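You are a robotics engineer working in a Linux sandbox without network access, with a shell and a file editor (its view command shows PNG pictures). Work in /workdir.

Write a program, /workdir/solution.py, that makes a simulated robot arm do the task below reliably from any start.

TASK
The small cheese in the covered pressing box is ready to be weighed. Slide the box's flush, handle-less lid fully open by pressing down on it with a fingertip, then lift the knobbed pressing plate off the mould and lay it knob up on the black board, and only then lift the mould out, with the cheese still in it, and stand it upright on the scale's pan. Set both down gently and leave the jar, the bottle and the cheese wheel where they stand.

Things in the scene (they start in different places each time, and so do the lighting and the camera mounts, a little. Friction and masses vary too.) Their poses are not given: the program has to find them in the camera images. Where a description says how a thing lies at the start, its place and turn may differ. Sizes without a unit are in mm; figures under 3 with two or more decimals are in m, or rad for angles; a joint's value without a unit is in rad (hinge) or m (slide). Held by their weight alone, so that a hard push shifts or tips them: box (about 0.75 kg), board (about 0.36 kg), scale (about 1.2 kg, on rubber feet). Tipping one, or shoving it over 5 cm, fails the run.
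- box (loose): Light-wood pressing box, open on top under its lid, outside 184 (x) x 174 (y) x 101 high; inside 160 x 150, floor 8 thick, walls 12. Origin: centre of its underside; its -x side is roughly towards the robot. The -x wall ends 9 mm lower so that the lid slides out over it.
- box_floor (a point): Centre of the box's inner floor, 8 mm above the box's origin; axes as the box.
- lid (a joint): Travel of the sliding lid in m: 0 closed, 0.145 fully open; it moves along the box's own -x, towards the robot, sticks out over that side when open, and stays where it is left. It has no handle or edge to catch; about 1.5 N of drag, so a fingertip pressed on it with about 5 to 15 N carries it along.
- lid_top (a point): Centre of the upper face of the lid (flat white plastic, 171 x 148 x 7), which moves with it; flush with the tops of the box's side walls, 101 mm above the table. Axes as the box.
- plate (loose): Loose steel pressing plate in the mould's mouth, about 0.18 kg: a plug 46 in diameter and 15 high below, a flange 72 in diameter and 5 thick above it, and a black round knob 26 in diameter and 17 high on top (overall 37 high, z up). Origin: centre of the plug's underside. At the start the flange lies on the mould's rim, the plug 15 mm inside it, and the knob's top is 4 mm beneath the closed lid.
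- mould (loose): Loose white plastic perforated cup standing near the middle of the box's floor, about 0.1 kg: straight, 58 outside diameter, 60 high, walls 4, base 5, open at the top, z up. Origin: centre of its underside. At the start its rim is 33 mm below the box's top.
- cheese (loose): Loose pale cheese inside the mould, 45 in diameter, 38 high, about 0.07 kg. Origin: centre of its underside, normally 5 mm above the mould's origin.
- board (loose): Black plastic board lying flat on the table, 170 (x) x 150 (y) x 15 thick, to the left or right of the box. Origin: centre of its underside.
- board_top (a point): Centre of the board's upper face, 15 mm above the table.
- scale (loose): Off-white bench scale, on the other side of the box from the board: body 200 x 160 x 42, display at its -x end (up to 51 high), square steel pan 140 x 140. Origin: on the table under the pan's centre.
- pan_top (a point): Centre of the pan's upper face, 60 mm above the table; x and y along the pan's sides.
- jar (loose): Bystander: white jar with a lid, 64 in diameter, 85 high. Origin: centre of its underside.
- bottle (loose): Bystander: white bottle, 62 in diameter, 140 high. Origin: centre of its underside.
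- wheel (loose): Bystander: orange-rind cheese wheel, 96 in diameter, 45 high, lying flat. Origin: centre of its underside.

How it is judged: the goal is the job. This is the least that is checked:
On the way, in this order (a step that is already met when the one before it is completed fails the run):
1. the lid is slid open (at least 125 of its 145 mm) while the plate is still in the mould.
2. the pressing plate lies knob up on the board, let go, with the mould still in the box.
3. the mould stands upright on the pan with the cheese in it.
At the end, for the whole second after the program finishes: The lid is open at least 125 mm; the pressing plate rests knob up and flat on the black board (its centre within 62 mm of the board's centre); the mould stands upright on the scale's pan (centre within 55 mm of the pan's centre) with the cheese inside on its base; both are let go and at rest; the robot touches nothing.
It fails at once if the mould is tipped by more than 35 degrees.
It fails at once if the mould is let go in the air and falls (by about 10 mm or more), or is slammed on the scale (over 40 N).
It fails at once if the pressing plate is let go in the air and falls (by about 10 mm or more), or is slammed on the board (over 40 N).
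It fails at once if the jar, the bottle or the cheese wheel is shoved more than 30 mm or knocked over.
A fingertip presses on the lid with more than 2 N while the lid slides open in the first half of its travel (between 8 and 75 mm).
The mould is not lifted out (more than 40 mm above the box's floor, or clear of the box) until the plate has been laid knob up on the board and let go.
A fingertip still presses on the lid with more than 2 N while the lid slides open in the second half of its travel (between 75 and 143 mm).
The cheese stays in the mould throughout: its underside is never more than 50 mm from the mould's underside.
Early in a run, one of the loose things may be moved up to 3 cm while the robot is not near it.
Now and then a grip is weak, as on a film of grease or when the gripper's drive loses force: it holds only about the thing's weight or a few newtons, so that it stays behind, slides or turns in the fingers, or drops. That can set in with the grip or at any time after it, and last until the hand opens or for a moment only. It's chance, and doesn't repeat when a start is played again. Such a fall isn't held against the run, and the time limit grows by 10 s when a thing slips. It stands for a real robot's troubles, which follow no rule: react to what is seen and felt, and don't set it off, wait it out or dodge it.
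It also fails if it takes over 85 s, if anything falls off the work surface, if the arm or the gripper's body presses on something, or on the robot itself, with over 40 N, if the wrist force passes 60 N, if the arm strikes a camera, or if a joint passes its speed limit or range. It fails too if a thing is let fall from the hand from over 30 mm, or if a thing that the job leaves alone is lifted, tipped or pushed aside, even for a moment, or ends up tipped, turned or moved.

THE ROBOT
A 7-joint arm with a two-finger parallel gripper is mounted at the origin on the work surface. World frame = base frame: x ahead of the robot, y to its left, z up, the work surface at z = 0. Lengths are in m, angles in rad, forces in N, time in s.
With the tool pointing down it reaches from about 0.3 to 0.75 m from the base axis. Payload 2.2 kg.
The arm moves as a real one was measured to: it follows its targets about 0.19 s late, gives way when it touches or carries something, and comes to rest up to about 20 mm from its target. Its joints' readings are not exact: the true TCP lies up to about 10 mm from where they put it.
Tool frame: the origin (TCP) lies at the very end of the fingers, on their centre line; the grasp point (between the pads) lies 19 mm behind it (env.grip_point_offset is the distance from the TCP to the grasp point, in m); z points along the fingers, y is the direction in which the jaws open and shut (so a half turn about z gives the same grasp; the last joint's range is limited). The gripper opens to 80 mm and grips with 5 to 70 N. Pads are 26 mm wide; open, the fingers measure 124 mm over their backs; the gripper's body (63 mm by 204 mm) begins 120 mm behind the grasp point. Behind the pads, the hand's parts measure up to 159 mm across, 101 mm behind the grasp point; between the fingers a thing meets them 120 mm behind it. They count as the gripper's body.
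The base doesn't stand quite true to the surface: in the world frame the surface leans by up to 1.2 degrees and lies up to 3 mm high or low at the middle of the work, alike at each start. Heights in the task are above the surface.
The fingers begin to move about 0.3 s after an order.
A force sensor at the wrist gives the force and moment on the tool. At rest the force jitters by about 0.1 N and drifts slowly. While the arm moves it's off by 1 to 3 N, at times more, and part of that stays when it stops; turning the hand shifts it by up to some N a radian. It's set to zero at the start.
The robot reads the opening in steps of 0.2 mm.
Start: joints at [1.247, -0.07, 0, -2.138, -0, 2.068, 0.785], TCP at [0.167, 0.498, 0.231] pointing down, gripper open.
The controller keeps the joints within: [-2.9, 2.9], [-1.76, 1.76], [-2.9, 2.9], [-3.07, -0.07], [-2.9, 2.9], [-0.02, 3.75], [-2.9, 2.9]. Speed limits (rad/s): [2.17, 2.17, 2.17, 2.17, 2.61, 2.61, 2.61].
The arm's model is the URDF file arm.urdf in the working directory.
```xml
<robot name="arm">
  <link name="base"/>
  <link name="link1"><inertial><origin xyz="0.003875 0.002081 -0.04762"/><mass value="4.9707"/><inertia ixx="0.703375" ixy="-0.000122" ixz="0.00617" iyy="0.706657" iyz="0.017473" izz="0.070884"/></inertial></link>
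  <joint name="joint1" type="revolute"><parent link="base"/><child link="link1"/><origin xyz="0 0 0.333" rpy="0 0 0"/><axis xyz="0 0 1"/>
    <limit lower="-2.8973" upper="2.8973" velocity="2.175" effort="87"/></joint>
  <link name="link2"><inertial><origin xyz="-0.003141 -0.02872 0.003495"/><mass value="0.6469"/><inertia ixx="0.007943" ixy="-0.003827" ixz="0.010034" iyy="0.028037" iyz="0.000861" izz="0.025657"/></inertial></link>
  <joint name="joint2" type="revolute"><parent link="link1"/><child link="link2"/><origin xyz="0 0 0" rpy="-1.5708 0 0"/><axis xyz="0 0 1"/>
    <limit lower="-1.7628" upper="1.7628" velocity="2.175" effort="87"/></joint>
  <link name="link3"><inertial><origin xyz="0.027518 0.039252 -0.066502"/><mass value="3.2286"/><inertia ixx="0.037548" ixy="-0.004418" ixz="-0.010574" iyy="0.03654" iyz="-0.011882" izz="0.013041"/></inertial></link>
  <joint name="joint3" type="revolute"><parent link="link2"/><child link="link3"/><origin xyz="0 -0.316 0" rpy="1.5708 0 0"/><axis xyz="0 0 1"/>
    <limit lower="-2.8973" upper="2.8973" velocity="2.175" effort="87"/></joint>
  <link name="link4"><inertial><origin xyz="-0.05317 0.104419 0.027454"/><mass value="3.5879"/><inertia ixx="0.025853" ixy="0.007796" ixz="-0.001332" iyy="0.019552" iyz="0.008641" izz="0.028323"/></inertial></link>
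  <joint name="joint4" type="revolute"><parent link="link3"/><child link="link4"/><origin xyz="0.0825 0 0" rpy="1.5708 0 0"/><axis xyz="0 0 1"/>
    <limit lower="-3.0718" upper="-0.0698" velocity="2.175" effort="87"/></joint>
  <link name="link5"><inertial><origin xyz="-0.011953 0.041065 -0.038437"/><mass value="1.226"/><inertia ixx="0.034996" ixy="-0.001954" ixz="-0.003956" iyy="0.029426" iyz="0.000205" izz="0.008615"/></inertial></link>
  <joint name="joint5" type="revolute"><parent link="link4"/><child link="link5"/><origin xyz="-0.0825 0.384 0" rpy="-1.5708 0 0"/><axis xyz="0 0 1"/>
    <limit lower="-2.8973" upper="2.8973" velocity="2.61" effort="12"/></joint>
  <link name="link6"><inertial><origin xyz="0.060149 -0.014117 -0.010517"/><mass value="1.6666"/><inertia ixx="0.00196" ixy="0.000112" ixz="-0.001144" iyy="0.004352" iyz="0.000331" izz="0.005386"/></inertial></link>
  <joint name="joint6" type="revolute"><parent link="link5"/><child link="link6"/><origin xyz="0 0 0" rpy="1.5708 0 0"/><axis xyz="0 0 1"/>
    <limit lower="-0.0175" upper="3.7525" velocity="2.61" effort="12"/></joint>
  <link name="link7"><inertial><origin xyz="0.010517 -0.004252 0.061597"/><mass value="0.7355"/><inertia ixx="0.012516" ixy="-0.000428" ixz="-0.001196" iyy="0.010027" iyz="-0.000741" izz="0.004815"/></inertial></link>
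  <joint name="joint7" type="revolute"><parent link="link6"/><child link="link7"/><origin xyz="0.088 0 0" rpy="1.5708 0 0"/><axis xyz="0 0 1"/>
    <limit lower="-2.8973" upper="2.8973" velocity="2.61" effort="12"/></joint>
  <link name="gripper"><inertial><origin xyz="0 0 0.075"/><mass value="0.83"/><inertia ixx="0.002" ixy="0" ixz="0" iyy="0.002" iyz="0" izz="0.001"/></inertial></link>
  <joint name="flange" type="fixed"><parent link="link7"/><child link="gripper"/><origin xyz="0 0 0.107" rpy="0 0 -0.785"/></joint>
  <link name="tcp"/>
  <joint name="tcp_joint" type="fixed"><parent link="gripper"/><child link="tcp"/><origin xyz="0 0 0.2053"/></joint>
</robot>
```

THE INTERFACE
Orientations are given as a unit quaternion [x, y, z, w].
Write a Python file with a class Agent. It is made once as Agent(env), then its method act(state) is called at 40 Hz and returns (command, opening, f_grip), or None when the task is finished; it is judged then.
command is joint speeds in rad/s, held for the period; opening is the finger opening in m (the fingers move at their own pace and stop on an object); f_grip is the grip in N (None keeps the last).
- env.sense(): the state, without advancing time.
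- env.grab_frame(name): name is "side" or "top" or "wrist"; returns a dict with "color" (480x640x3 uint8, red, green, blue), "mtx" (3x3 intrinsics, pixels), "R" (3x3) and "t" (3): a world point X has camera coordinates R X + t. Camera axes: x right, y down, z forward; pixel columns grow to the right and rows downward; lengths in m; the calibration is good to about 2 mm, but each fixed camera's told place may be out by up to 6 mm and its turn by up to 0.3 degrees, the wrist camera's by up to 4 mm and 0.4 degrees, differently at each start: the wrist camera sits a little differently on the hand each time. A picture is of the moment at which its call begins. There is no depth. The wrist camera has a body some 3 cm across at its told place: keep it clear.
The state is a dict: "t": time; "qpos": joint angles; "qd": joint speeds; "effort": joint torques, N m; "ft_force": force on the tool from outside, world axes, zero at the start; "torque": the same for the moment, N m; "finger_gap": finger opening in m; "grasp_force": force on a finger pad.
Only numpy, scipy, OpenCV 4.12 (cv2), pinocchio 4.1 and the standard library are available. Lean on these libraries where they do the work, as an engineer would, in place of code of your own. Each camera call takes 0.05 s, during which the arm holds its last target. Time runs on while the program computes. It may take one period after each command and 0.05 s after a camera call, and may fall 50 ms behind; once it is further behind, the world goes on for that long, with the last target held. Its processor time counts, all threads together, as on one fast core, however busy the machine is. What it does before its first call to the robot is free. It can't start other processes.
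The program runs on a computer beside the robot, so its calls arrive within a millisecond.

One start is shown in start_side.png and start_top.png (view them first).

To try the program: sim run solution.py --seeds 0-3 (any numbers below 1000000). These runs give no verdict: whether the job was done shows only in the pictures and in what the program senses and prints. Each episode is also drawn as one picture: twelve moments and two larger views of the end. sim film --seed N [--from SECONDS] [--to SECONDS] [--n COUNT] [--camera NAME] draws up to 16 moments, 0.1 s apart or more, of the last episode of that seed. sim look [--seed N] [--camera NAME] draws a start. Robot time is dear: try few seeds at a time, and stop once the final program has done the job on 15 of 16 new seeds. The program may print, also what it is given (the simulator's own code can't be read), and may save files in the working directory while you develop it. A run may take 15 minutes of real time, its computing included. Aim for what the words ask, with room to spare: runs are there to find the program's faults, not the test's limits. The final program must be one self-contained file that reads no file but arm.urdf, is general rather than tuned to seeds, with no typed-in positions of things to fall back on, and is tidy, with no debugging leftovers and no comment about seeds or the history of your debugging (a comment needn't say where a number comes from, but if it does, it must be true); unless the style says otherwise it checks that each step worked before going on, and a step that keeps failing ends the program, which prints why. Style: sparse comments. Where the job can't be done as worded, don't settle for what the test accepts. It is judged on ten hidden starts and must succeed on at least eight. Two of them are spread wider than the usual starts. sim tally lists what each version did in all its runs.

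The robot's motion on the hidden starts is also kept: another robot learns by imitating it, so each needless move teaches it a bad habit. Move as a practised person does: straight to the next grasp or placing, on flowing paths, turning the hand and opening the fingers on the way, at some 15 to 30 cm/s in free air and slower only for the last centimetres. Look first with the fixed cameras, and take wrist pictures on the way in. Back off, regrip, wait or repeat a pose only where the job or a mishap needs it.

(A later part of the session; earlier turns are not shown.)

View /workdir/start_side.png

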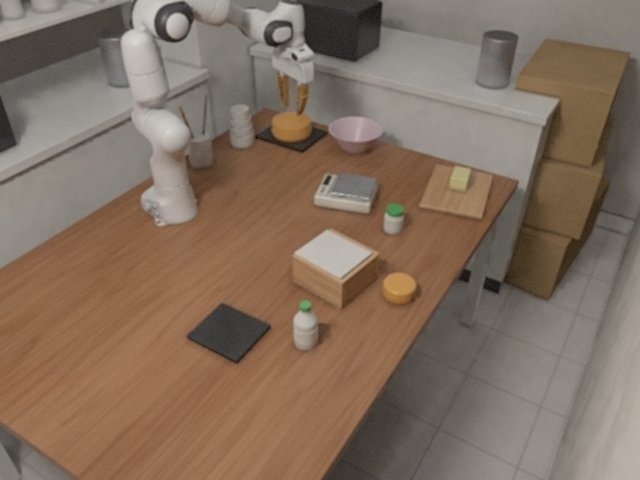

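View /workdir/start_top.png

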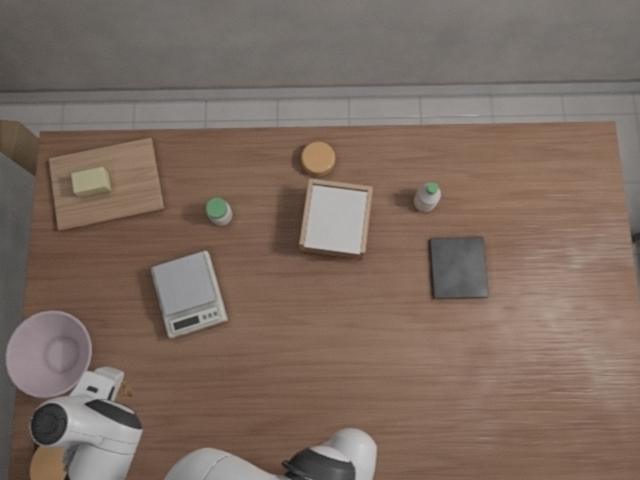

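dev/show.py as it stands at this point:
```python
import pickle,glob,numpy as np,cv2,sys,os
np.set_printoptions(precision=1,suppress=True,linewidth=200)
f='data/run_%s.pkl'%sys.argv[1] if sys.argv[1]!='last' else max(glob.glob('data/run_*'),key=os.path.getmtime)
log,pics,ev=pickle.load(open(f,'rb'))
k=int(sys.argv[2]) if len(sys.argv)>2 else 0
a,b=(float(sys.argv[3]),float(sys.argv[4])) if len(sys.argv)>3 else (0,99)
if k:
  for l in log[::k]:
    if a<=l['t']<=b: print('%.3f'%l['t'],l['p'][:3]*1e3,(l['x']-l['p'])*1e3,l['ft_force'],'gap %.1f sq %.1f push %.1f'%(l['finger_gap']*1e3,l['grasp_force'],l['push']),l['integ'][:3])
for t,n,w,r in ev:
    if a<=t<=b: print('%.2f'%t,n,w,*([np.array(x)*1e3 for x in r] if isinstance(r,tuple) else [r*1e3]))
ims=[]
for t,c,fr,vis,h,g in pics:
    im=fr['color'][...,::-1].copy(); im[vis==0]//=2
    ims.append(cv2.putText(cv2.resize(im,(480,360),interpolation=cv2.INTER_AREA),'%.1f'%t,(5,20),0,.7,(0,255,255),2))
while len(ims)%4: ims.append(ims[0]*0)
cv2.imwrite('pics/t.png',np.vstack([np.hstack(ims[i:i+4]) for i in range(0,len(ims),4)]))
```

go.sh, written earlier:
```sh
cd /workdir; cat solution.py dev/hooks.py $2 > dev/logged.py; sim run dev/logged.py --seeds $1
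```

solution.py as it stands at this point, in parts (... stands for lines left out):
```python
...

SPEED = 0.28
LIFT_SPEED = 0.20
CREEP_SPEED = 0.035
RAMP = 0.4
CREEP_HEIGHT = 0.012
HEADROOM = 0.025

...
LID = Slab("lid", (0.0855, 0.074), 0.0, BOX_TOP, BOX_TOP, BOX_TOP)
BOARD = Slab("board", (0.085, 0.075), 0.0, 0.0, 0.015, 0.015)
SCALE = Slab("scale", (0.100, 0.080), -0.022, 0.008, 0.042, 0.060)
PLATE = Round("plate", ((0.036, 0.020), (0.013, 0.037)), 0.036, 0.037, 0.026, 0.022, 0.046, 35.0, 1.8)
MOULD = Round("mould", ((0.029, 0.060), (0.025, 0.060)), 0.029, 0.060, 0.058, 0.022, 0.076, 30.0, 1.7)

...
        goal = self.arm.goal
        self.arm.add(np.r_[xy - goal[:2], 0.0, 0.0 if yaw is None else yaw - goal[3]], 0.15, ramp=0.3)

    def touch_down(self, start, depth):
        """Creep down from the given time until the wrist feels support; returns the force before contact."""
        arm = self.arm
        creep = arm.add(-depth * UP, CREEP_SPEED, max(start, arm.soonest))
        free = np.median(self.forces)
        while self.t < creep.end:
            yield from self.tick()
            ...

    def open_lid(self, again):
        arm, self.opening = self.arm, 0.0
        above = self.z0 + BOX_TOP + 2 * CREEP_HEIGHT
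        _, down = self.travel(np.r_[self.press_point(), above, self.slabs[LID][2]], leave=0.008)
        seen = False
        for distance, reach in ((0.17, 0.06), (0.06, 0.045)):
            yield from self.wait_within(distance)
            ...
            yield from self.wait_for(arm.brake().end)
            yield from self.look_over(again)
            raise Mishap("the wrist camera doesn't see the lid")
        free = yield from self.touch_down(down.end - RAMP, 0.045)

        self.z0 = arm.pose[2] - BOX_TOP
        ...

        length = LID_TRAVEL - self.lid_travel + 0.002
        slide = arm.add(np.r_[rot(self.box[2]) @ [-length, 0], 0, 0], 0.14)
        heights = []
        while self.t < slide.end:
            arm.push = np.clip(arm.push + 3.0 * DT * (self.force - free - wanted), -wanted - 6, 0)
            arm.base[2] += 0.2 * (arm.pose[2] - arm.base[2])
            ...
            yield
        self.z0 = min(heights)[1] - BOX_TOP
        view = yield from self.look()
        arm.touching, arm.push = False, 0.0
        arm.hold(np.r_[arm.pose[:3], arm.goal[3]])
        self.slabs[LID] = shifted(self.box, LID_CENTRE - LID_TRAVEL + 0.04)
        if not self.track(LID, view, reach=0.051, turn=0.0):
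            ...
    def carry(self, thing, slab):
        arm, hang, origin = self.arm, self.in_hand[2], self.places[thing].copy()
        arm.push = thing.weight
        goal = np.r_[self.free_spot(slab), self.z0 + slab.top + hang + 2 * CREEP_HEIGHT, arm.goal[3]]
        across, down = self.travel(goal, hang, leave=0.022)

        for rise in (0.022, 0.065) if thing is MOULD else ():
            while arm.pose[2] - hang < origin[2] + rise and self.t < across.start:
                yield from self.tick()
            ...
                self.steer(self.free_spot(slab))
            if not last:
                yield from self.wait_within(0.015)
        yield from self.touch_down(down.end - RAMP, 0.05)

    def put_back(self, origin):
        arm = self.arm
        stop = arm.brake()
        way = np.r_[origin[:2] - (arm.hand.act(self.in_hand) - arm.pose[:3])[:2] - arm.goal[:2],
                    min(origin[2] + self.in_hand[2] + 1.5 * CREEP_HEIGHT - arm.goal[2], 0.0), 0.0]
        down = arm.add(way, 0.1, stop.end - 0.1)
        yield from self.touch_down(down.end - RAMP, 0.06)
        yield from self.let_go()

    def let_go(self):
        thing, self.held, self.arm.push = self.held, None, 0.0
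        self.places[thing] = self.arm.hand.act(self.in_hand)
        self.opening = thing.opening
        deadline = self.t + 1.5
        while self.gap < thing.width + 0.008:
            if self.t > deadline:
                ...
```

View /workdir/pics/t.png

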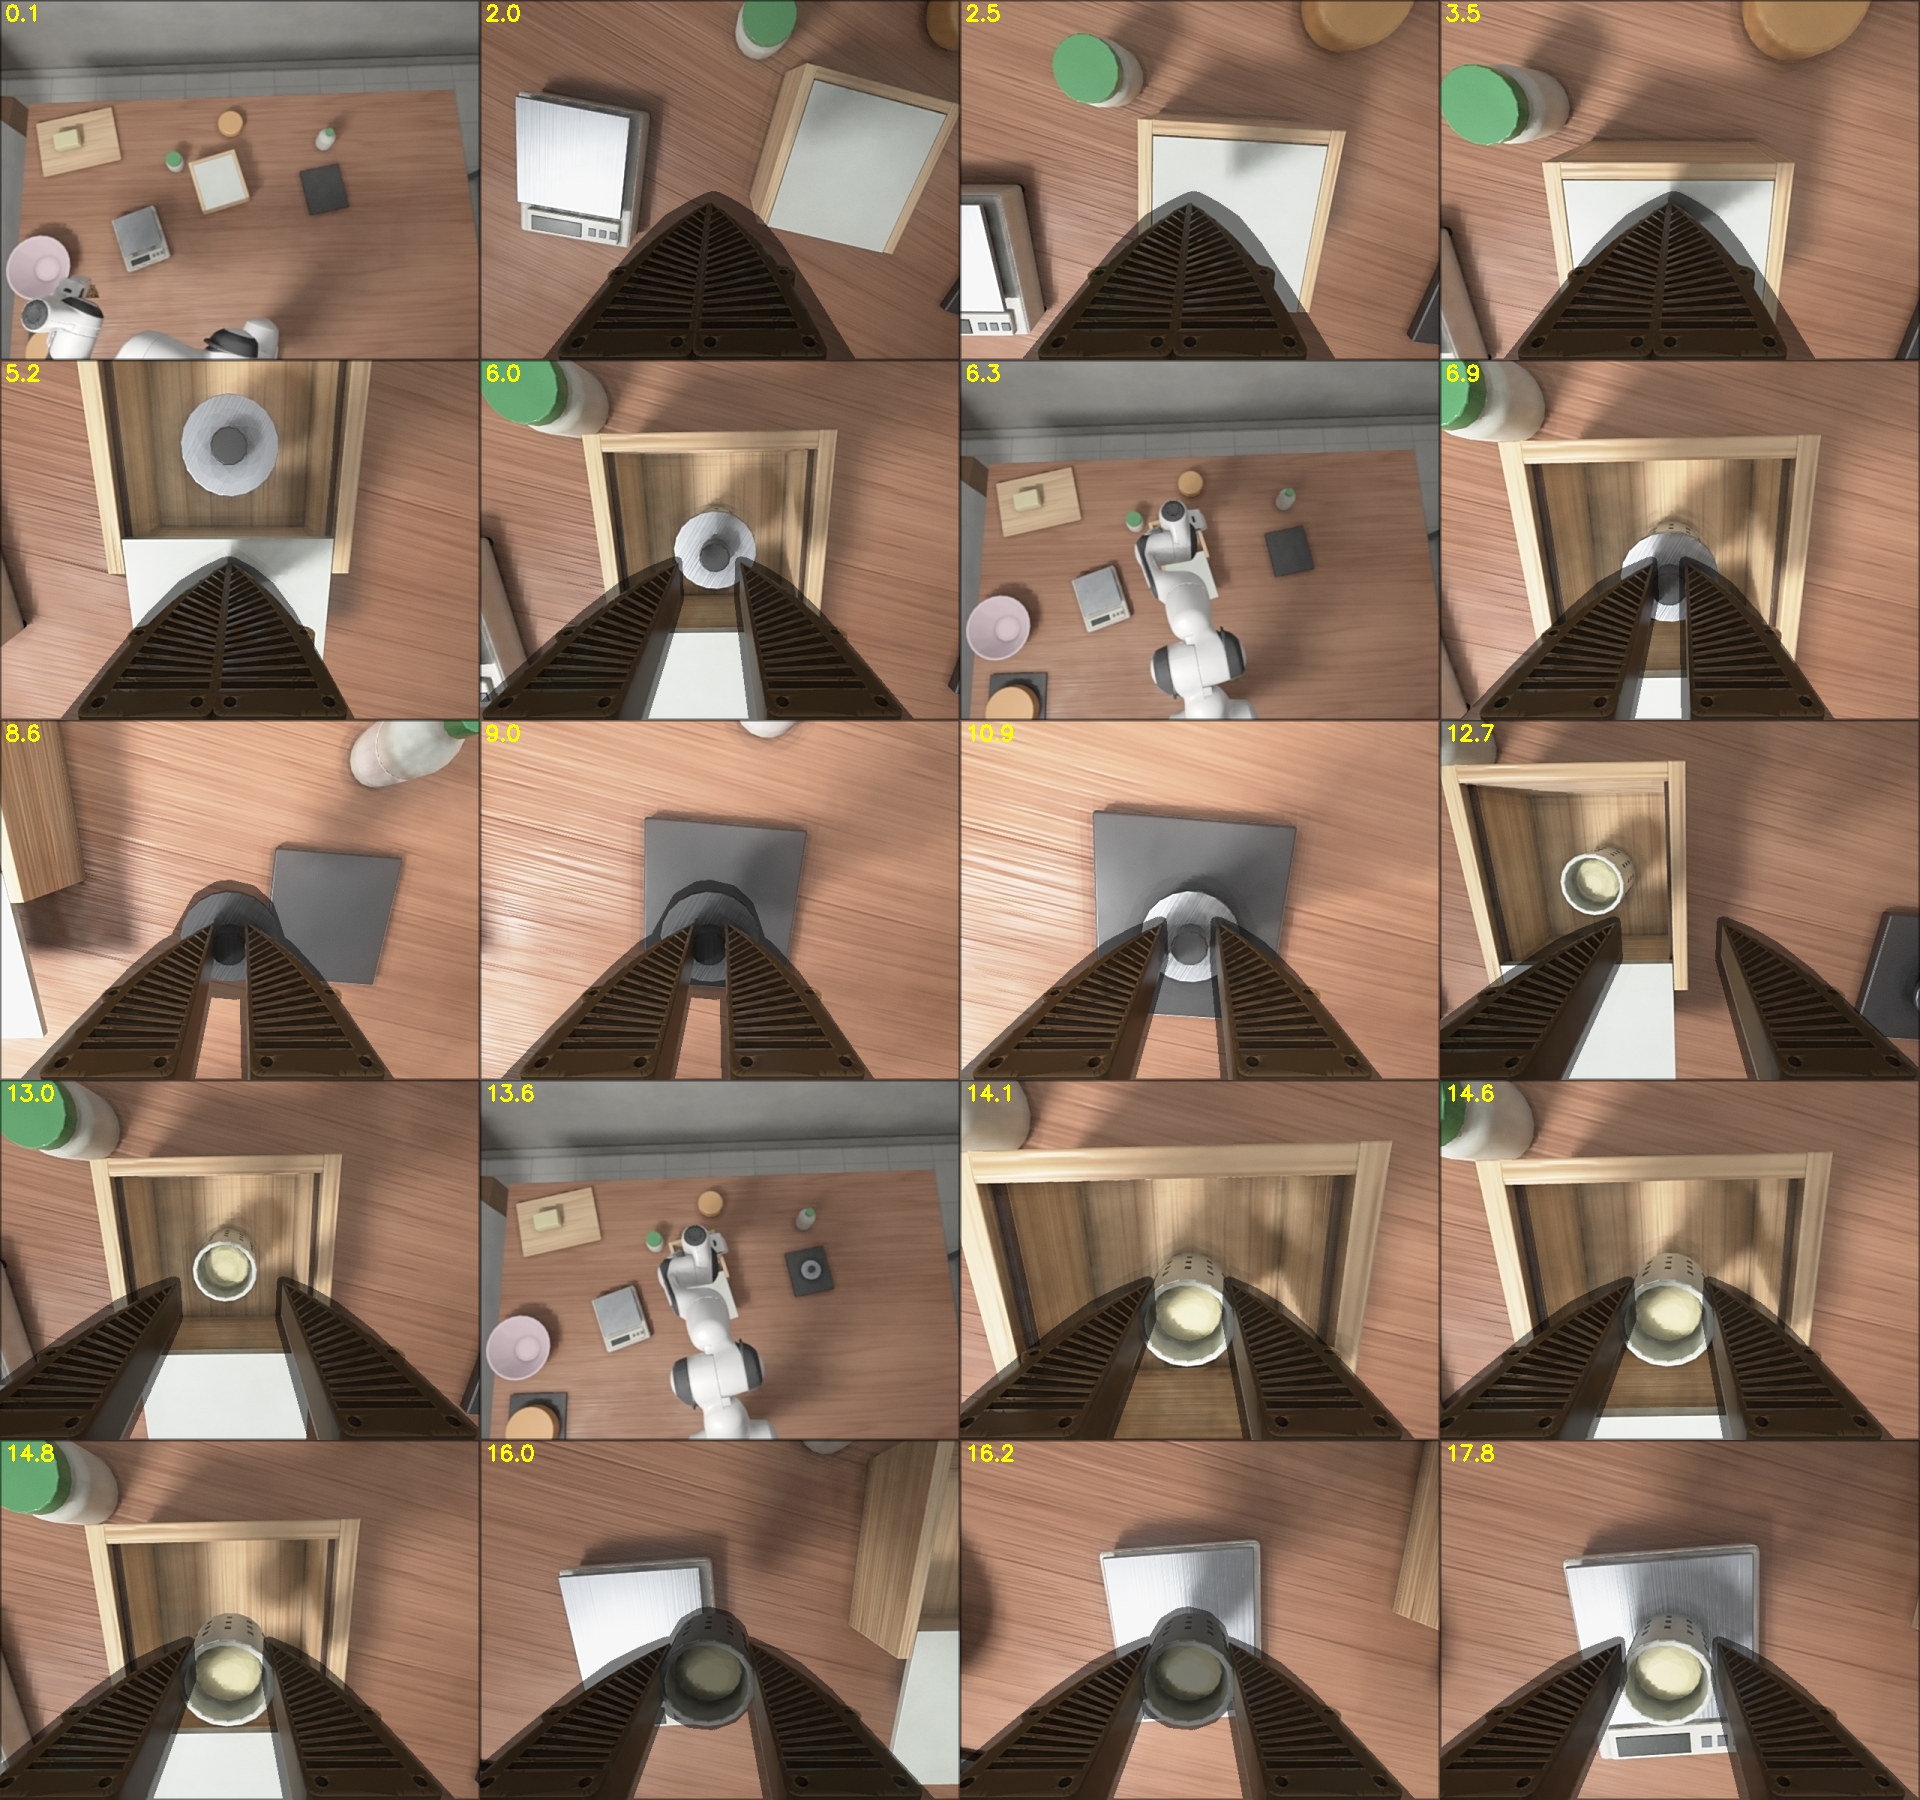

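```bash
cd /workdir; cat > dev/ed.py <<'E'
s=open('/workdir/solution.py').read()
def rep(a,b):
    global s
    assert s.count(a)==1,(s.count(a),a)
    s=s.replace(a,b)
def save(): open('/workdir/solution.py','w').write(s)
E
python3 - <<'E'
exec(open('dev/ed.py').read())
rep("0.026, 0.022, 0.046, 35.0","0.026, 0.0228, 0.046, 30.0")
rep("CREEP_SPEED = 0.035","CREEP_SPEED = 0.04")
rep("CREEP_HEIGHT = 0.012","CREEP_HEIGHT = 0.024")
rep("BOX_TOP + 2 * CREEP_HEIGHT","BOX_TOP + CREEP_HEIGHT")
rep("hang + 2 * CREEP_HEIGHT","hang + CREEP_HEIGHT")
rep("1.5 * CREEP_HEIGHT","CREEP_HEIGHT")
rep('''    def touch_down(self, start, depth):
        """Creep down from the given time until the wrist feels support; returns the force before contact."""
        arm = self.arm
        creep = arm.add(-depth * UP, CREEP_SPEED, max(start, arm.soonest))
''','''    def creep_after(self, down):
        return self.arm.add(-2.5 * CREEP_HEIGHT * UP, CREEP_SPEED, down.end - RAMP)

    def touch_down(self, creep):
        """Stop the creep when the wrist feels support; returns the force before contact."""
        arm = self.arm
''')
rep('''leave=0.008)
        seen = False''','''leave=0.008)
        creep, seen = self.creep_after(down), False''')
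rep("self.touch_down(down.end - RAMP, 0.045)","self.touch_down(creep)")
rep("self.touch_down(down.end - RAMP, 0.05)","self.touch_down(creep)")
rep("self.touch_down(down.end - RAMP, 0.06)","self.touch_down(self.creep_after(down))")
rep('''leave=0.022)
''','''leave=0.022)
        creep = self.creep_after(down)
''')
rep('''        heights = []
''','''        heights, unloaded = [], arm.integral
''')
rep('''        arm.touching, arm.push = False, 0.0
''','''        arm.touching, arm.push, arm.integral = False, 0.0, unloaded
''')
rep('''        self.opening = thing.opening
        deadline''','''        self.arm.hold(np.r_[self.arm.goal[:2], self.arm.pose[2] + 0.0005, self.arm.goal[3]])
        self.opening = thing.opening
        deadline''')
save()
E
sh dev/go.sh 2-7
```

```text
seed 2: ran (17.77 s)
  peaks (forces smoothed over 0.04 s; joint_speed as a share of its limit): {'wrist_N': 9.21, 'joint_speed': 0.42}
  printed:
    Done.
    log 704154379023 z0 0.0011 lid 0.1425 shift [-0.3  4.4  0. ] off [array([-1., -1.]), array([-1.,  2.])]
seed 3: ran (19.9 s)
  peaks (forces smoothed over 0.04 s; joint_speed as a share of its limit): {'wrist_N': 9.4, 'joint_speed': 0.47}
  printed:
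    Done.
    log 690012075170 z0 0.0001 lid 0.1440 shift [-1.1  2.2  0. ] off [array([1., 1.]), array([-5., -1.])]
seed 4: ran (18.05 s)
  peaks (forces smoothed over 0.04 s; joint_speed as a share of its limit): {'wrist_N': 10.56, 'joint_speed': 0.43}
  printed:
    Done.
    log 689731580514 z0 0.0029 lid 0.1440 shift [-0.3 -0.3  0. ] off [array([1., 1.]), array([1., 1.])]
seed 5: ran (19.85 s)
  peaks (forces smoothed over 0.04 s; joint_speed as a share of its limit): {'wrist_N': 10.59, 'joint_speed': 0.43}
  printed:
    Done.
    log 692820862299 z0 0.0018 lid 0.1440 shift [ 0.  -1.9  0. ] off [array([ 1., -0.]), array([-0., -0.])]
seed 6: ran (20.62 s)
  peaks (forces smoothed over 0.04 s; joint_speed as a share of its limit): {'wrist_N': 10.4, 'joint_speed': 0.54}
  printed:
    Done.
    log 746691516881 z0 0.0029 lid 0.1469 shift [0.5 3.  0. ] off [array([-2., -1.]), array([-0., -1.])]
seed 7: ran (20.72 s)
  peaks (forces smoothed over 0.04 s; joint_speed as a share of its limit): {'wrist_N': 9.42, 'joint_speed': 0.5}
  printed:
    Done.
    log 746936434546 z0 0.0008 lid 0.1410 shift [-1.9  2.5  0. ] off [array([ 0., -0.]), array([-0.,  3.])]
seed 2 drawn, picture: /workdir/pics/film_20_2.png
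seed 3 drawn, picture: /workdir/pics/film_20_3.png
seed 4 drawn, picture: /workdir/pics/film_20_4.png
seed 5 drawn, picture: /workdir/pics/film_20_5.png
seed 6 drawn, picture: /workdir/pics/film_20_6.png
seed 7 drawn, picture: /workdir/pics/film_20_7.png
6 run
```

View /workdir/pics/film_20_7.png

```bash
cd /workdir; for r in 746936434546 746691516881 704154379023; do python3 dev/show.py $r 0; echo; done;  python3 dev/show.py 746936434546 2 3.2 6.4
```

View /workdir/pics/t.png

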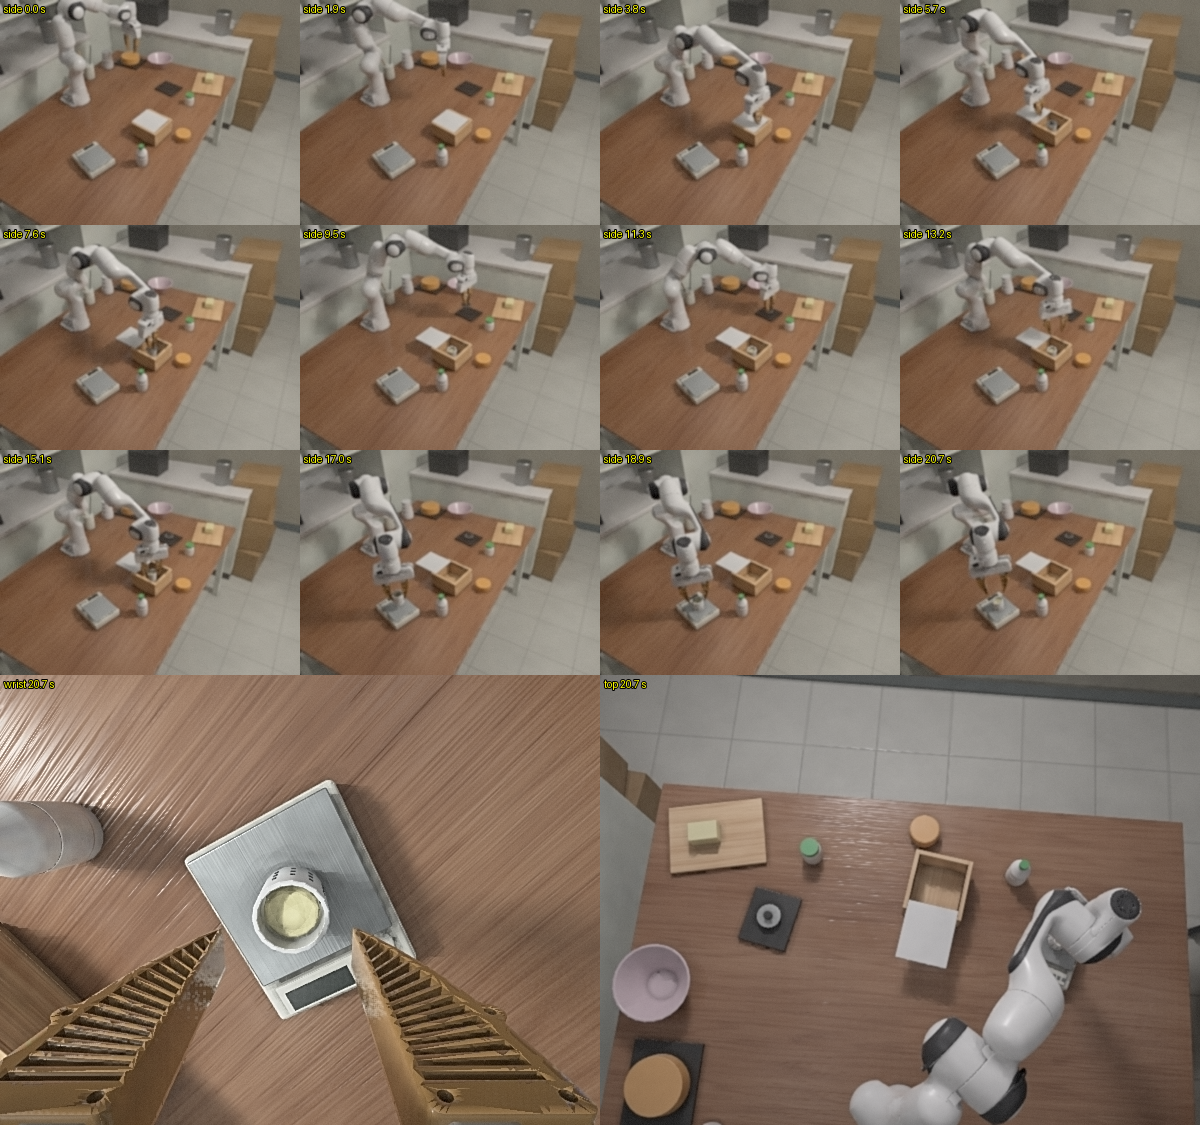

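```text
0.07 fit_slab lid [ 638.8  -65.7 -160. ] [448.8 347.7]
0.07 fit_slab board [ 527.4  438.6 -195. ] [497.1 381. ]
0.07 fit_slab scale [ 494.3 -438.2 -320. ] [557.7 543. ]
2.67 fit_slab lid [ 643.  -77. -160.] [593.7 557.7]
3.08 fit_slab lid [ 641.6  -76.7 -130. ] [493.6 529.2]
4.00 fit_fingertips  [-1.9  2.5  0. ]
4.00 fit_slab lid [ 644.6  -77.1 -145. ] [488.7 332.7]
5.62 fit_slab lid [ 505.5  -53.8 -145. ] [479.  426.7]
5.62 fit_round plate [650.1 -67.5  52.3] 763.68787
6.47 fit_round plate [649.6 -70.8  50.8] 614.35376
6.80 fit_slab board [ 527.4  438.6 -195. ] [490.5 404.1]
7.38 in_hand plate [-0.2  0.8 21.4] [ 1. -1.  0.]
9.53 in_hand plate [ 0.8 -0.2 21.4] [0. 0. 0.]
9.53 fit_slab board [ 533.3  429.8 -180. ] [438.2 525.3]
9.85 in_hand plate [ 0.8 -0.2 21.4] [0. 0. 0.]
9.85 fit_slab board [ 536.5  430.8 -195. ] [418.1 591.8]
11.18 fit_round plate [536.8 430.3  21.4] 436.8553
13.30 fit_round mould [653.1 -71.    8.8] 842.1523
13.65 fit_round mould [649.4 -70.2   5.8] 812.5911
14.15 fit_slab scale [ 517.5 -430.1 -320. ] [568. 556.]
14.70 in_hand mould [-0.   0.1 21.9] [-0.5  0.   0. ]
15.20 in_hand mould [-0.5  0.1 21.9] [0. 0. 1.]
15.40 in_hand mould [-0.5  0.1 21.9] [0. 0. 1.]
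16.65 in_hand mould [-0.5  0.1 21.9] [0. 0. 0.]
16.65 fit_slab scale [ 516.7 -442.1 -305. ] [742.2 668.7]
17.05 in_hand mould [-0.5  0.1 21.9] [0. 0. 1.]
17.05 fit_slab scale [ 513.7 -441.5 -320. ] [512.  474.6]
18.45 fit_round mould [ 513.6 -438.1   47.5] 439.3443

0.07 fit_slab lid [656.4  78.6 -65. ] [382.  322.1]
0.07 fit_slab board [ 349.6 -320.6   95. ] [394.1 296.6]
0.07 fit_slab scale [407.4 424.4 190. ] [581.8 518.8]
2.35 fit_slab lid [664.8  69.  -65. ] [504.1 400. ]
2.77 fit_slab lid [661.6  66.2 -65. ] [368.3 310.6]
3.60 fit_fingertips  [0.5 3.  0. ]
3.60 fit_slab lid [664.9  70.5 -50. ] [341.9 248.1]
5.22 fit_slab lid [518.   74.9 -20. ] [474.7 319.6]
5.22 fit_round plate [679.4  74.7  55.9] 828.99286
6.12 fit_round plate [678.4  71.2  54.4] 688.8952
6.40 fit_slab board [ 330.9 -329.9   80. ] [418.3 290.6]
6.97 in_hand plate [-1.7  0.8 22.4] [0. 0. 0.]
9.10 in_hand plate [-1.7  0.8 22.4] [0. 0. 1.]
9.10 fit_slab board [ 332.4 -329.7  110. ] [453.7 447.6]
9.47 in_hand plate [-1.7  0.8 22.4] [0. 0. 0.]
9.47 fit_slab board [ 332.2 -328.3   95. ] [465.9 548.6]
11.07 fit_round plate [ 330.5 -329.7    9.6] 441.48752
13.32 fit_round mould [676.4  71.7  10.9] 864.4899
13.60 fit_round mould [677.4  70.2  10.9] 865.9146
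14.18 fit_slab scale [407.4 424.4 190. ] [609.1 517.9]
14.72 in_hand mould [-0.3  0.5 22.4] [-1.  0.  0.]
15.22 in_hand mould [-1.3  0.5 22.4] [0. 0. 0.]
15.40 in_hand mould [-1.3  0.5 22.4] [0. 0. 0.]
16.80 in_hand mould [-1.3  0.5 22.4] [0. 0. 3.]
16.80 fit_slab scale [416.5 424.6 190. ] [581.8 252.7]
17.15 in_hand mould [-1.3  0.5 22.4] [0. 0. 2.]
17.15 fit_slab scale [421.7 421.4 205. ] [509.3 481.2]
18.35 fit_round mould [421.4 420.7  66.4] 553.63776

0.07 fit_slab lid [ 526.    -7.4 -255. ] [493.3 360.2]
0.07 fit_slab board [ 502.4 -222.9 -115. ] [352.1 422.3]
0.07 fit_slab scale [ 424.1  225.  -130. ] [631.5 574. ]
2.25 fit_slab lid [ 520.8  -21.6 -225. ] [705.2 577.4]
2.65 fit_slab lid [ 519.7  -19.8 -225. ] [483.7 545.5]
3.58 fit_fingertips  [-0.3  4.4  0. ]
3.58 fit_slab lid [ 522.9  -19.  -225. ] [484.  301.5]
5.20 fit_slab lid [ 384.3   14.3 -210. ] [492.7 418.6]
5.20 fit_round plate [533.5 -13.8  51.1] 773.7417
6.08 fit_round plate [532.5 -16.7  48.1] 656.818
6.35 fit_slab board [ 502.4 -222.9 -115. ] [364.7 369.2]
6.92 in_hand plate [-0.2  0.6 21.7] [1. 1. 0.]
7.92 in_hand plate [ 0.8  1.6 21.7] [0. 0. 1.]
7.92 fit_slab board [ 493.8 -232.4 -100. ] [573.3 575.1]
8.32 in_hand plate [ 0.8  1.6 21.7] [0. 0. 1.]
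8.32 fit_slab board [ 489.6 -229.  -100. ] [467.5 480.8]
9.88 fit_round plate [ 489.  -230.1    6.9] 480.41656
10.97 fit_round mould [530.5 -13.5   0.1] 526.89154
11.30 fit_round mould [533.  -16.7   6.1] 828.60925
11.82 fit_slab scale [ 433.7  252.5 -130. ] [627.9 587.1]
12.38 in_hand mould [ 0.1 -0.3 21.7] [0.5 1.  0. ]
12.88 in_hand mould [ 0.6  0.7 21.7] [0. 0. 0.]
13.07 in_hand mould [ 0.6  0.7 21.7] [0. 0. 0.]
13.93 in_hand mould [ 0.6  0.7 21.7] [0. 0. 1.]
13.93 fit_slab scale [430.4 243.3 -80. ] [479.9 241. ]
14.28 in_hand mould [ 0.6  0.7 21.7] [0. 0. 0.]
14.28 fit_slab scale [ 432.   243.7 -125. ] [595.9 444.3]
15.53 fit_round mould [431.3 245.3  60.5] 480.10406

3.200 [695.1 -80.1 129.2] [0.1 0.2 1.6 0.4] [ 1.  -6.3 -1. ] gap 0.5 sq 0.0 push 0.0 [-0.2 -0.1  0.9]
3.250 [698.4 -83.7 124.4] [0.5 0.  1.4 0.2] [ 0.1 -5.8 -1.6] gap 0.5 sq 0.0 push 0.0 [-0.2 -0.1  0.8]
3.300 [700.  -85.4 120.9] [ 0.8 -0.1  0.9 -0.1] [-0.  -5.3 -0.4] gap 0.5 sq 0.0 push 0.0 [-0.2 -0.1  0.7]
3.350 [700.3 -85.6 118.4] [ 0.9 -0.2  0.2 -0.4] [-0.1 -3.7 -0.1] gap 0.5 sq 0.0 push 0.0 [-0.3 -0.1  0.7]
3.400 [700.1 -85.2 116.4] [ 0.8 -0.1 -0.6 -0.1] [-1.1 -3.6  0.7] gap 0.5 sq 0.0 push 0.0 [-0.4 -0.1  0.7]
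3.450 [699.8 -84.7 114.4] [ 0.5 -0.1 -1.2  0.3] [-0.6 -3.   0.8] gap 0.5 sq 0.0 push 0.0 [-0.4 -0.1  0.8]
3.500 [699.7 -84.5 112.4] [ 0.2 -0.1 -1.4  0.8] [-1.  -2.9 -0.1] gap 0.5 sq 0.0 push 0.0 [-0.4 -0.1  0.9]
3.550 [699.6 -84.3 110.4] [ 0.1 -0.2 -1.5  0.8] [-0.9 -2.9 -0.2] gap 0.5 sq 0.0 push 0.0 [-0.4 -0.1  1. ]
3.600 [699.6 -84.3 108.4] [ 0.  -0.2 -1.2  0.7] [-1.  -2.5 -0.4] gap 0.5 sq 0.0 push 0.0 [-0.4 -0.1  1.1]
3.650 [699.6 -84.3 106.4] [ 0.1 -0.2 -0.7  0.7] [-0.7 -3.2 -0.3] gap 0.5 sq 0.0 push 0.0 [-0.4 -0.   1.2]
3.700 [699.6 -84.3 104.4] [ 0.2 -0.2 -0.2  0.8] [-0.5 -3.3 -0.2] gap 0.5 sq 0.0 push 0.0 [-0.4 -0.   1.2]
3.750 [699.6 -84.3 102.4] [ 0.4 -0.3  0.4  0.7] [-1.4 -3.4  2. ] gap 0.5 sq 1.1 push 0.0 [-0.5 -0.   1.2]
3.800 [699.6 -84.3 101.2] [ 0.6 -0.3  1.   0.7] [-2.4 -3.2  6.5] gap 0.5 sq 3.3 push 0.0 [-0.5  0.   1.1]
3.850 [699.6 -84.3 101.2] [ 0.8 -0.3  1.2  0.7] [-2.  -3.5  5.1] gap 0.5 sq 2.6 push 0.0 [-0.6  0.   1. ]
3.900 [699.6 -84.3 101.2] [ 0.8 -0.3  1.2  0.7] [-2.1 -3.4  5. ] gap 0.5 sq 2.7 push 0.0 [-0.6  0.1  0.9]
3.950 [699.6 -84.3 101.5] [ 0.9 -0.3  1.2  0.7] [-2.2 -3.4  2.5] gap 0.5 sq 1.0 push -6.0 [-0.7  0.1  0.9]
4.050 [699.6 -84.3 101.8] [ 0.6 -0.3  0.5  0.7] [ 0.1 -3.2  4.8] gap 0.5 sq 2.7 push -6.6 [-0.7  0.1  0.9]
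4.100 [699.6 -84.3 101.9] [ 0.5 -0.3  0.2  0.7] [-0.2 -3.6  6. ] gap 0.5 sq 2.8 push -6.9 [-0.8  0.1  0.9]
4.150 [699.5 -84.3 102. ] [ 0.6 -0.3  0.1  0.7] [ 0.3 -3.6  6.8] gap 0.5 sq 3.4 push -7.1 [-0.8  0.1  0.9]
4.200 [698.8 -84.2 102.1] [ 1.1 -0.3  0.   0.7] [ 1.2 -3.9  6.8] gap 0.5 sq 3.3 push -7.2 [-0.9  0.2  0.9]
4.250 [697.2 -84.  102.1] [ 2.1 -0.5 -0.   0.7] [ 1.7 -3.6  6.9] gap 0.5 sq 3.7 push -7.4 [-1.   0.2  0.9]
4.300 [694.4 -83.6 102.1] [ 3.1 -0.6  0.   0.8] [ 1.8 -3.1  7.5] gap 0.5 sq 3.7 push -7.5 [-1.2  0.2  0.9]
4.350 [690.3 -83.  102. ] [ 3.8 -0.6 -0.1  1.1] [ 2.2 -3.3  7.9] gap 0.5 sq 3.9 push -7.5 [-1.4  0.3  0.9]
4.400 [685.  -82.2 102. ] [ 4.2 -0.5 -0.1  1.6] [ 2.8 -4.2  7.9] gap 0.5 sq 4.0 push -7.5 [-1.7  0.3  0.9]
4.450 [678.7 -81.3 102. ] [ 4.2 -0.3 -0.1  2. ] [ 2.8 -2.1  7.4] gap 0.5 sq 4.1 push -7.5 [-2.   0.3  0.9]
4.500 [671.9 -80.3 101.9] [ 3.9 -0.  -0.1  2.7] [ 1.3 -2.6  7.5] gap 0.5 sq 4.2 push -7.5 [-2.3  0.4  0.9]
4.550 [664.9 -79.3 101.9] [ 3.2  0.3 -0.1  3.3] [ 1.9 -2.4  8.3] gap 0.5 sq 4.2 push -7.5 [-2.5  0.3  0.9]
4.600 [658.  -78.2 101.9] [ 2.4  0.5 -0.   3.8] [ 0.9 -2.1  8.1] gap 0.5 sq 4.2 push -7.4 [-2.7  0.3  0.9]
4.650 [651.1 -77.2 101.9] [ 1.6  1.  -0.   4.6] [ 0.8 -2.1  7.7] gap 0.5 sq 4.2 push -7.4 [-2.8  0.2  0.9]
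4.700 [644.2 -76.2 101.8] [ 0.9  1.3 -0.   5.3] [ 2.  -2.6  8.8] gap 0.5 sq 4.1 push -7.3 [-2.9  0.2  0.9]
4.750 [637.2 -75.2 101.8] [ 0.4  1.6 -0.1  6. ] [ 1.5 -1.1  7.8] gap 0.5 sq 4.1 push -7.2 [-3.   0.1  0.9]
4.800 [630.3 -74.2 101.8] [ 0.2  1.8 -0.1  6.5] [ 0.8 -0.9  9. ] gap 0.5 sq 4.1 push -7.2 [-3.  -0.1  0.9]
4.850 [623.4 -73.2 101.8] [ 0.2  2.  -0.   6.8] [ 1.1 -1.3  7.3] gap 0.5 sq 4.0 push -7.2 [-3.  -0.2  0.9]
4.900 [616.5 -72.2 101.8] [ 0.3  2.2 -0.   6.9] [ 1.  -1.5  8. ] gap 0.5 sq 4.0 push -7.3 [-3.  -0.4  0.9]
4.950 [609.5 -71.2 101.8] [ 0.4  2.4 -0.   6.8] [ 1.9 -0.8  8.3] gap 0.5 sq 4.0 push -7.2 [-3.  -0.5  0.9]
5.000 [602.6 -70.2 101.7] [ 0.5  2.5 -0.1  6.7] [2.2 0.1 9.2] gap 0.5 sq 4.1 push -7.0 [-3.1 -0.7  0.9]
5.050 [595.7 -69.1 101.7] [ 0.6  2.7 -0.   6.6] [1.8 0.7 7.6] gap 0.5 sq 4.0 push -7.0 [-3.1 -0.9  0.9]
5.100 [588.8 -68.1 101.7] [ 0.8  2.9 -0.   6.4] [2.  1.1 8.6] gap 0.5 sq 4.0 push -6.9 [-3.2 -1.1  0.9]
5.150 [581.8 -67.1 101.7] [ 0.8  3.  -0.   6.2] [ 2.6 -0.3  7.4] gap 0.5 sq 4.0 push -6.9 [-3.2 -1.3  0.9]
5.200 [575.  -66.1 101.7] [ 0.9  3.2 -0.   6.1] [2.  0.5 8. ] gap 0.5 sq 4.0 push -7.0 [-3.3 -1.5  0.9]
5.250 [568.7 -65.2 101.7] [ 0.8  3.3 -0.   6.1] [2.4 0.3 8.7] gap 0.5 sq 4.0 push -6.9 [-3.3 -1.7  0.9]
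5.300 [563.4 -64.4 101.7] [ 0.6  3.2 -0.   5.9] [ 0.7 -0.5  7.8] gap 0.5 sq 4.1 push -6.9 [-3.4 -2.   0.9]
5.350 [559.3 -63.8 101.7] [1.1 2.8 0.1 5.7] [ 3.1 -3.1  5.4] gap 0.5 sq 2.8 push -7.2 [-3.4 -2.2  0.9]
5.400 [556.5 -63.4 101.7] [ 1.9  1.8 -0.   4.3] [ 3.3 -1.5  6.9] gap 0.5 sq 3.7 push -7.4 [-3.6 -2.3  0.9]
5.450 [554.9 -63.2 101.6] [ 2.8  1.1 -0.   3.5] [ 3.4 -1.3  7.6] gap 0.5 sq 3.7 push -7.5 [-3.7 -2.4  0.9]
5.500 [554.2 -63.1 101.6] [ 3.1  0.8 -0.   3.1] [ 3.2 -1.5  7.8] gap 0.5 sq 3.8 push -7.5 [-4.  -2.5  0.9]
5.550 [554.1 -63.1 101.6] [ 3.2  0.7 -0.   2.8] [ 3.4 -0.7  8. ] gap 0.5 sq 3.9 push -7.5 [-4.2 -2.5  0.9]
5.650 [557.3 -62.4 101.6] [ 0.  -0.   0.   2.8] [ 3.3 -0.8  8. ] gap 0.5 sq 4.0 push 0.0 [-0.6  0.1  0.9]
5.700 [557.3 -62.4 101.6] [-0.   0.  -0.   2.9] [ 3.5 -0.9  7.6] gap 0.5 sq 4.0 push 0.0 [-0.6  0.1  0.9]
5.750 [557.3 -62.4 101.6] [1.  0.1 0.8 3.2] [-1.  -2.6  1.6] gap 0.5 sq 0.4 push 0.0 [-0.7  0.1  0.9]
5.800 [557.3 -62.4 102. ] [1.2 0.1 1.  3.2] [-0.8 -3.6 -0.2] gap 0.5 sq 0.0 push 0.0 [-0.8  0.1  0.8]
5.850 [557.3 -62.4 103.2] [0.4 0.2 0.4 3.2] [-1.1 -3.2 -0. ] gap 0.5 sq 0.0 push 0.0 [-0.8  0.   0.8]
5.900 [557.4 -62.4 105.7] [-0.3  0.2 -0.5  3.2] [-1.5 -3.3 -0.8] gap 0.5 sq 0.0 push 0.0 [-0.8  0.   0.8]
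5.950 [558.2 -62.4 109.4] [-0.6  0.2 -1.4  3.4] [-2.9 -3.5 -1.1] gap 1.1 sq 0.0 push 0.0 [-0.8  0.   0.9]
6.000 [560.9 -62.6 113.8] [-0.9  0.1 -2.2  3.3] [-2.3 -3.3 -0.5] gap 4.6 sq 0.0 push 0.0 [-0.7  0.   1. ]
6.050 [565.8 -62.9 118.2] [-1.  -0.1 -2.5  2.1] [-2.4 -2.7 -1.1] gap 9.0 sq 0.0 push 0.0 [-0.6  0.   1.2]
6.100 [573.3 -63.3 122. ] [-1.  -0.3 -2.4  1. ] [-2.9 -4.   0.8] gap 13.7 sq 0.0 push 0.0 [-0.6  0.   1.4]
6.150 [583.3 -63.8 124.8] [-1.  -0.3 -1.9  0.2] [-2.1 -2.9  0.2] gap 18.6 sq 0.0 push 0.0 [-0.5  0.   1.5]
6.200 [595.5 -64.5 126.3] [-0.9 -0.3 -0.9 -0.2] [-1.2 -2.4  0.8] gap 23.6 sq 0.0 push 0.0 [-0.4  0.1  1.6]
6.250 [608.8 -65.2 126.7] [-0.9 -0.1  0.2 -0.4] [-1.  -1.6  1.5] gap 28.7 sq 0.0 push 0.0 [-0.4  0.1  1.6]
6.300 [621.3 -65.9 125.9] [-0.7  0.1  1.4 -0.4] [-1.5 -4.   1.7] gap 33.6 sq 0.0 push 0.0 [-0.3  0.1  1.5]
6.350 [631.9 -66.5 123.8] [-0.5  0.4  2.2 -0.5] [ 0.7 -3.6  2.1] gap 38.6 sq 0.0 push 0.0 [-0.3  0.   1.4]
6.400 [640.  -66.9 119.9] [-0.   0.5  2.6 -0.4] [ 1.6 -3.5  1.1] gap 43.0 sq 0.0 push 0.0 [-0.3  0.   1.2]
4.00 fit_fingertips  [-1.9  2.5  0. ]
4.00 fit_slab lid [ 644.6  -77.1 -145. ] [488.7 332.7]
5.62 fit_slab lid [ 505.5  -53.8 -145. ] [479.  426.7]
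5.62 fit_round plate [650.1 -67.5  52.3] 763.68787
```

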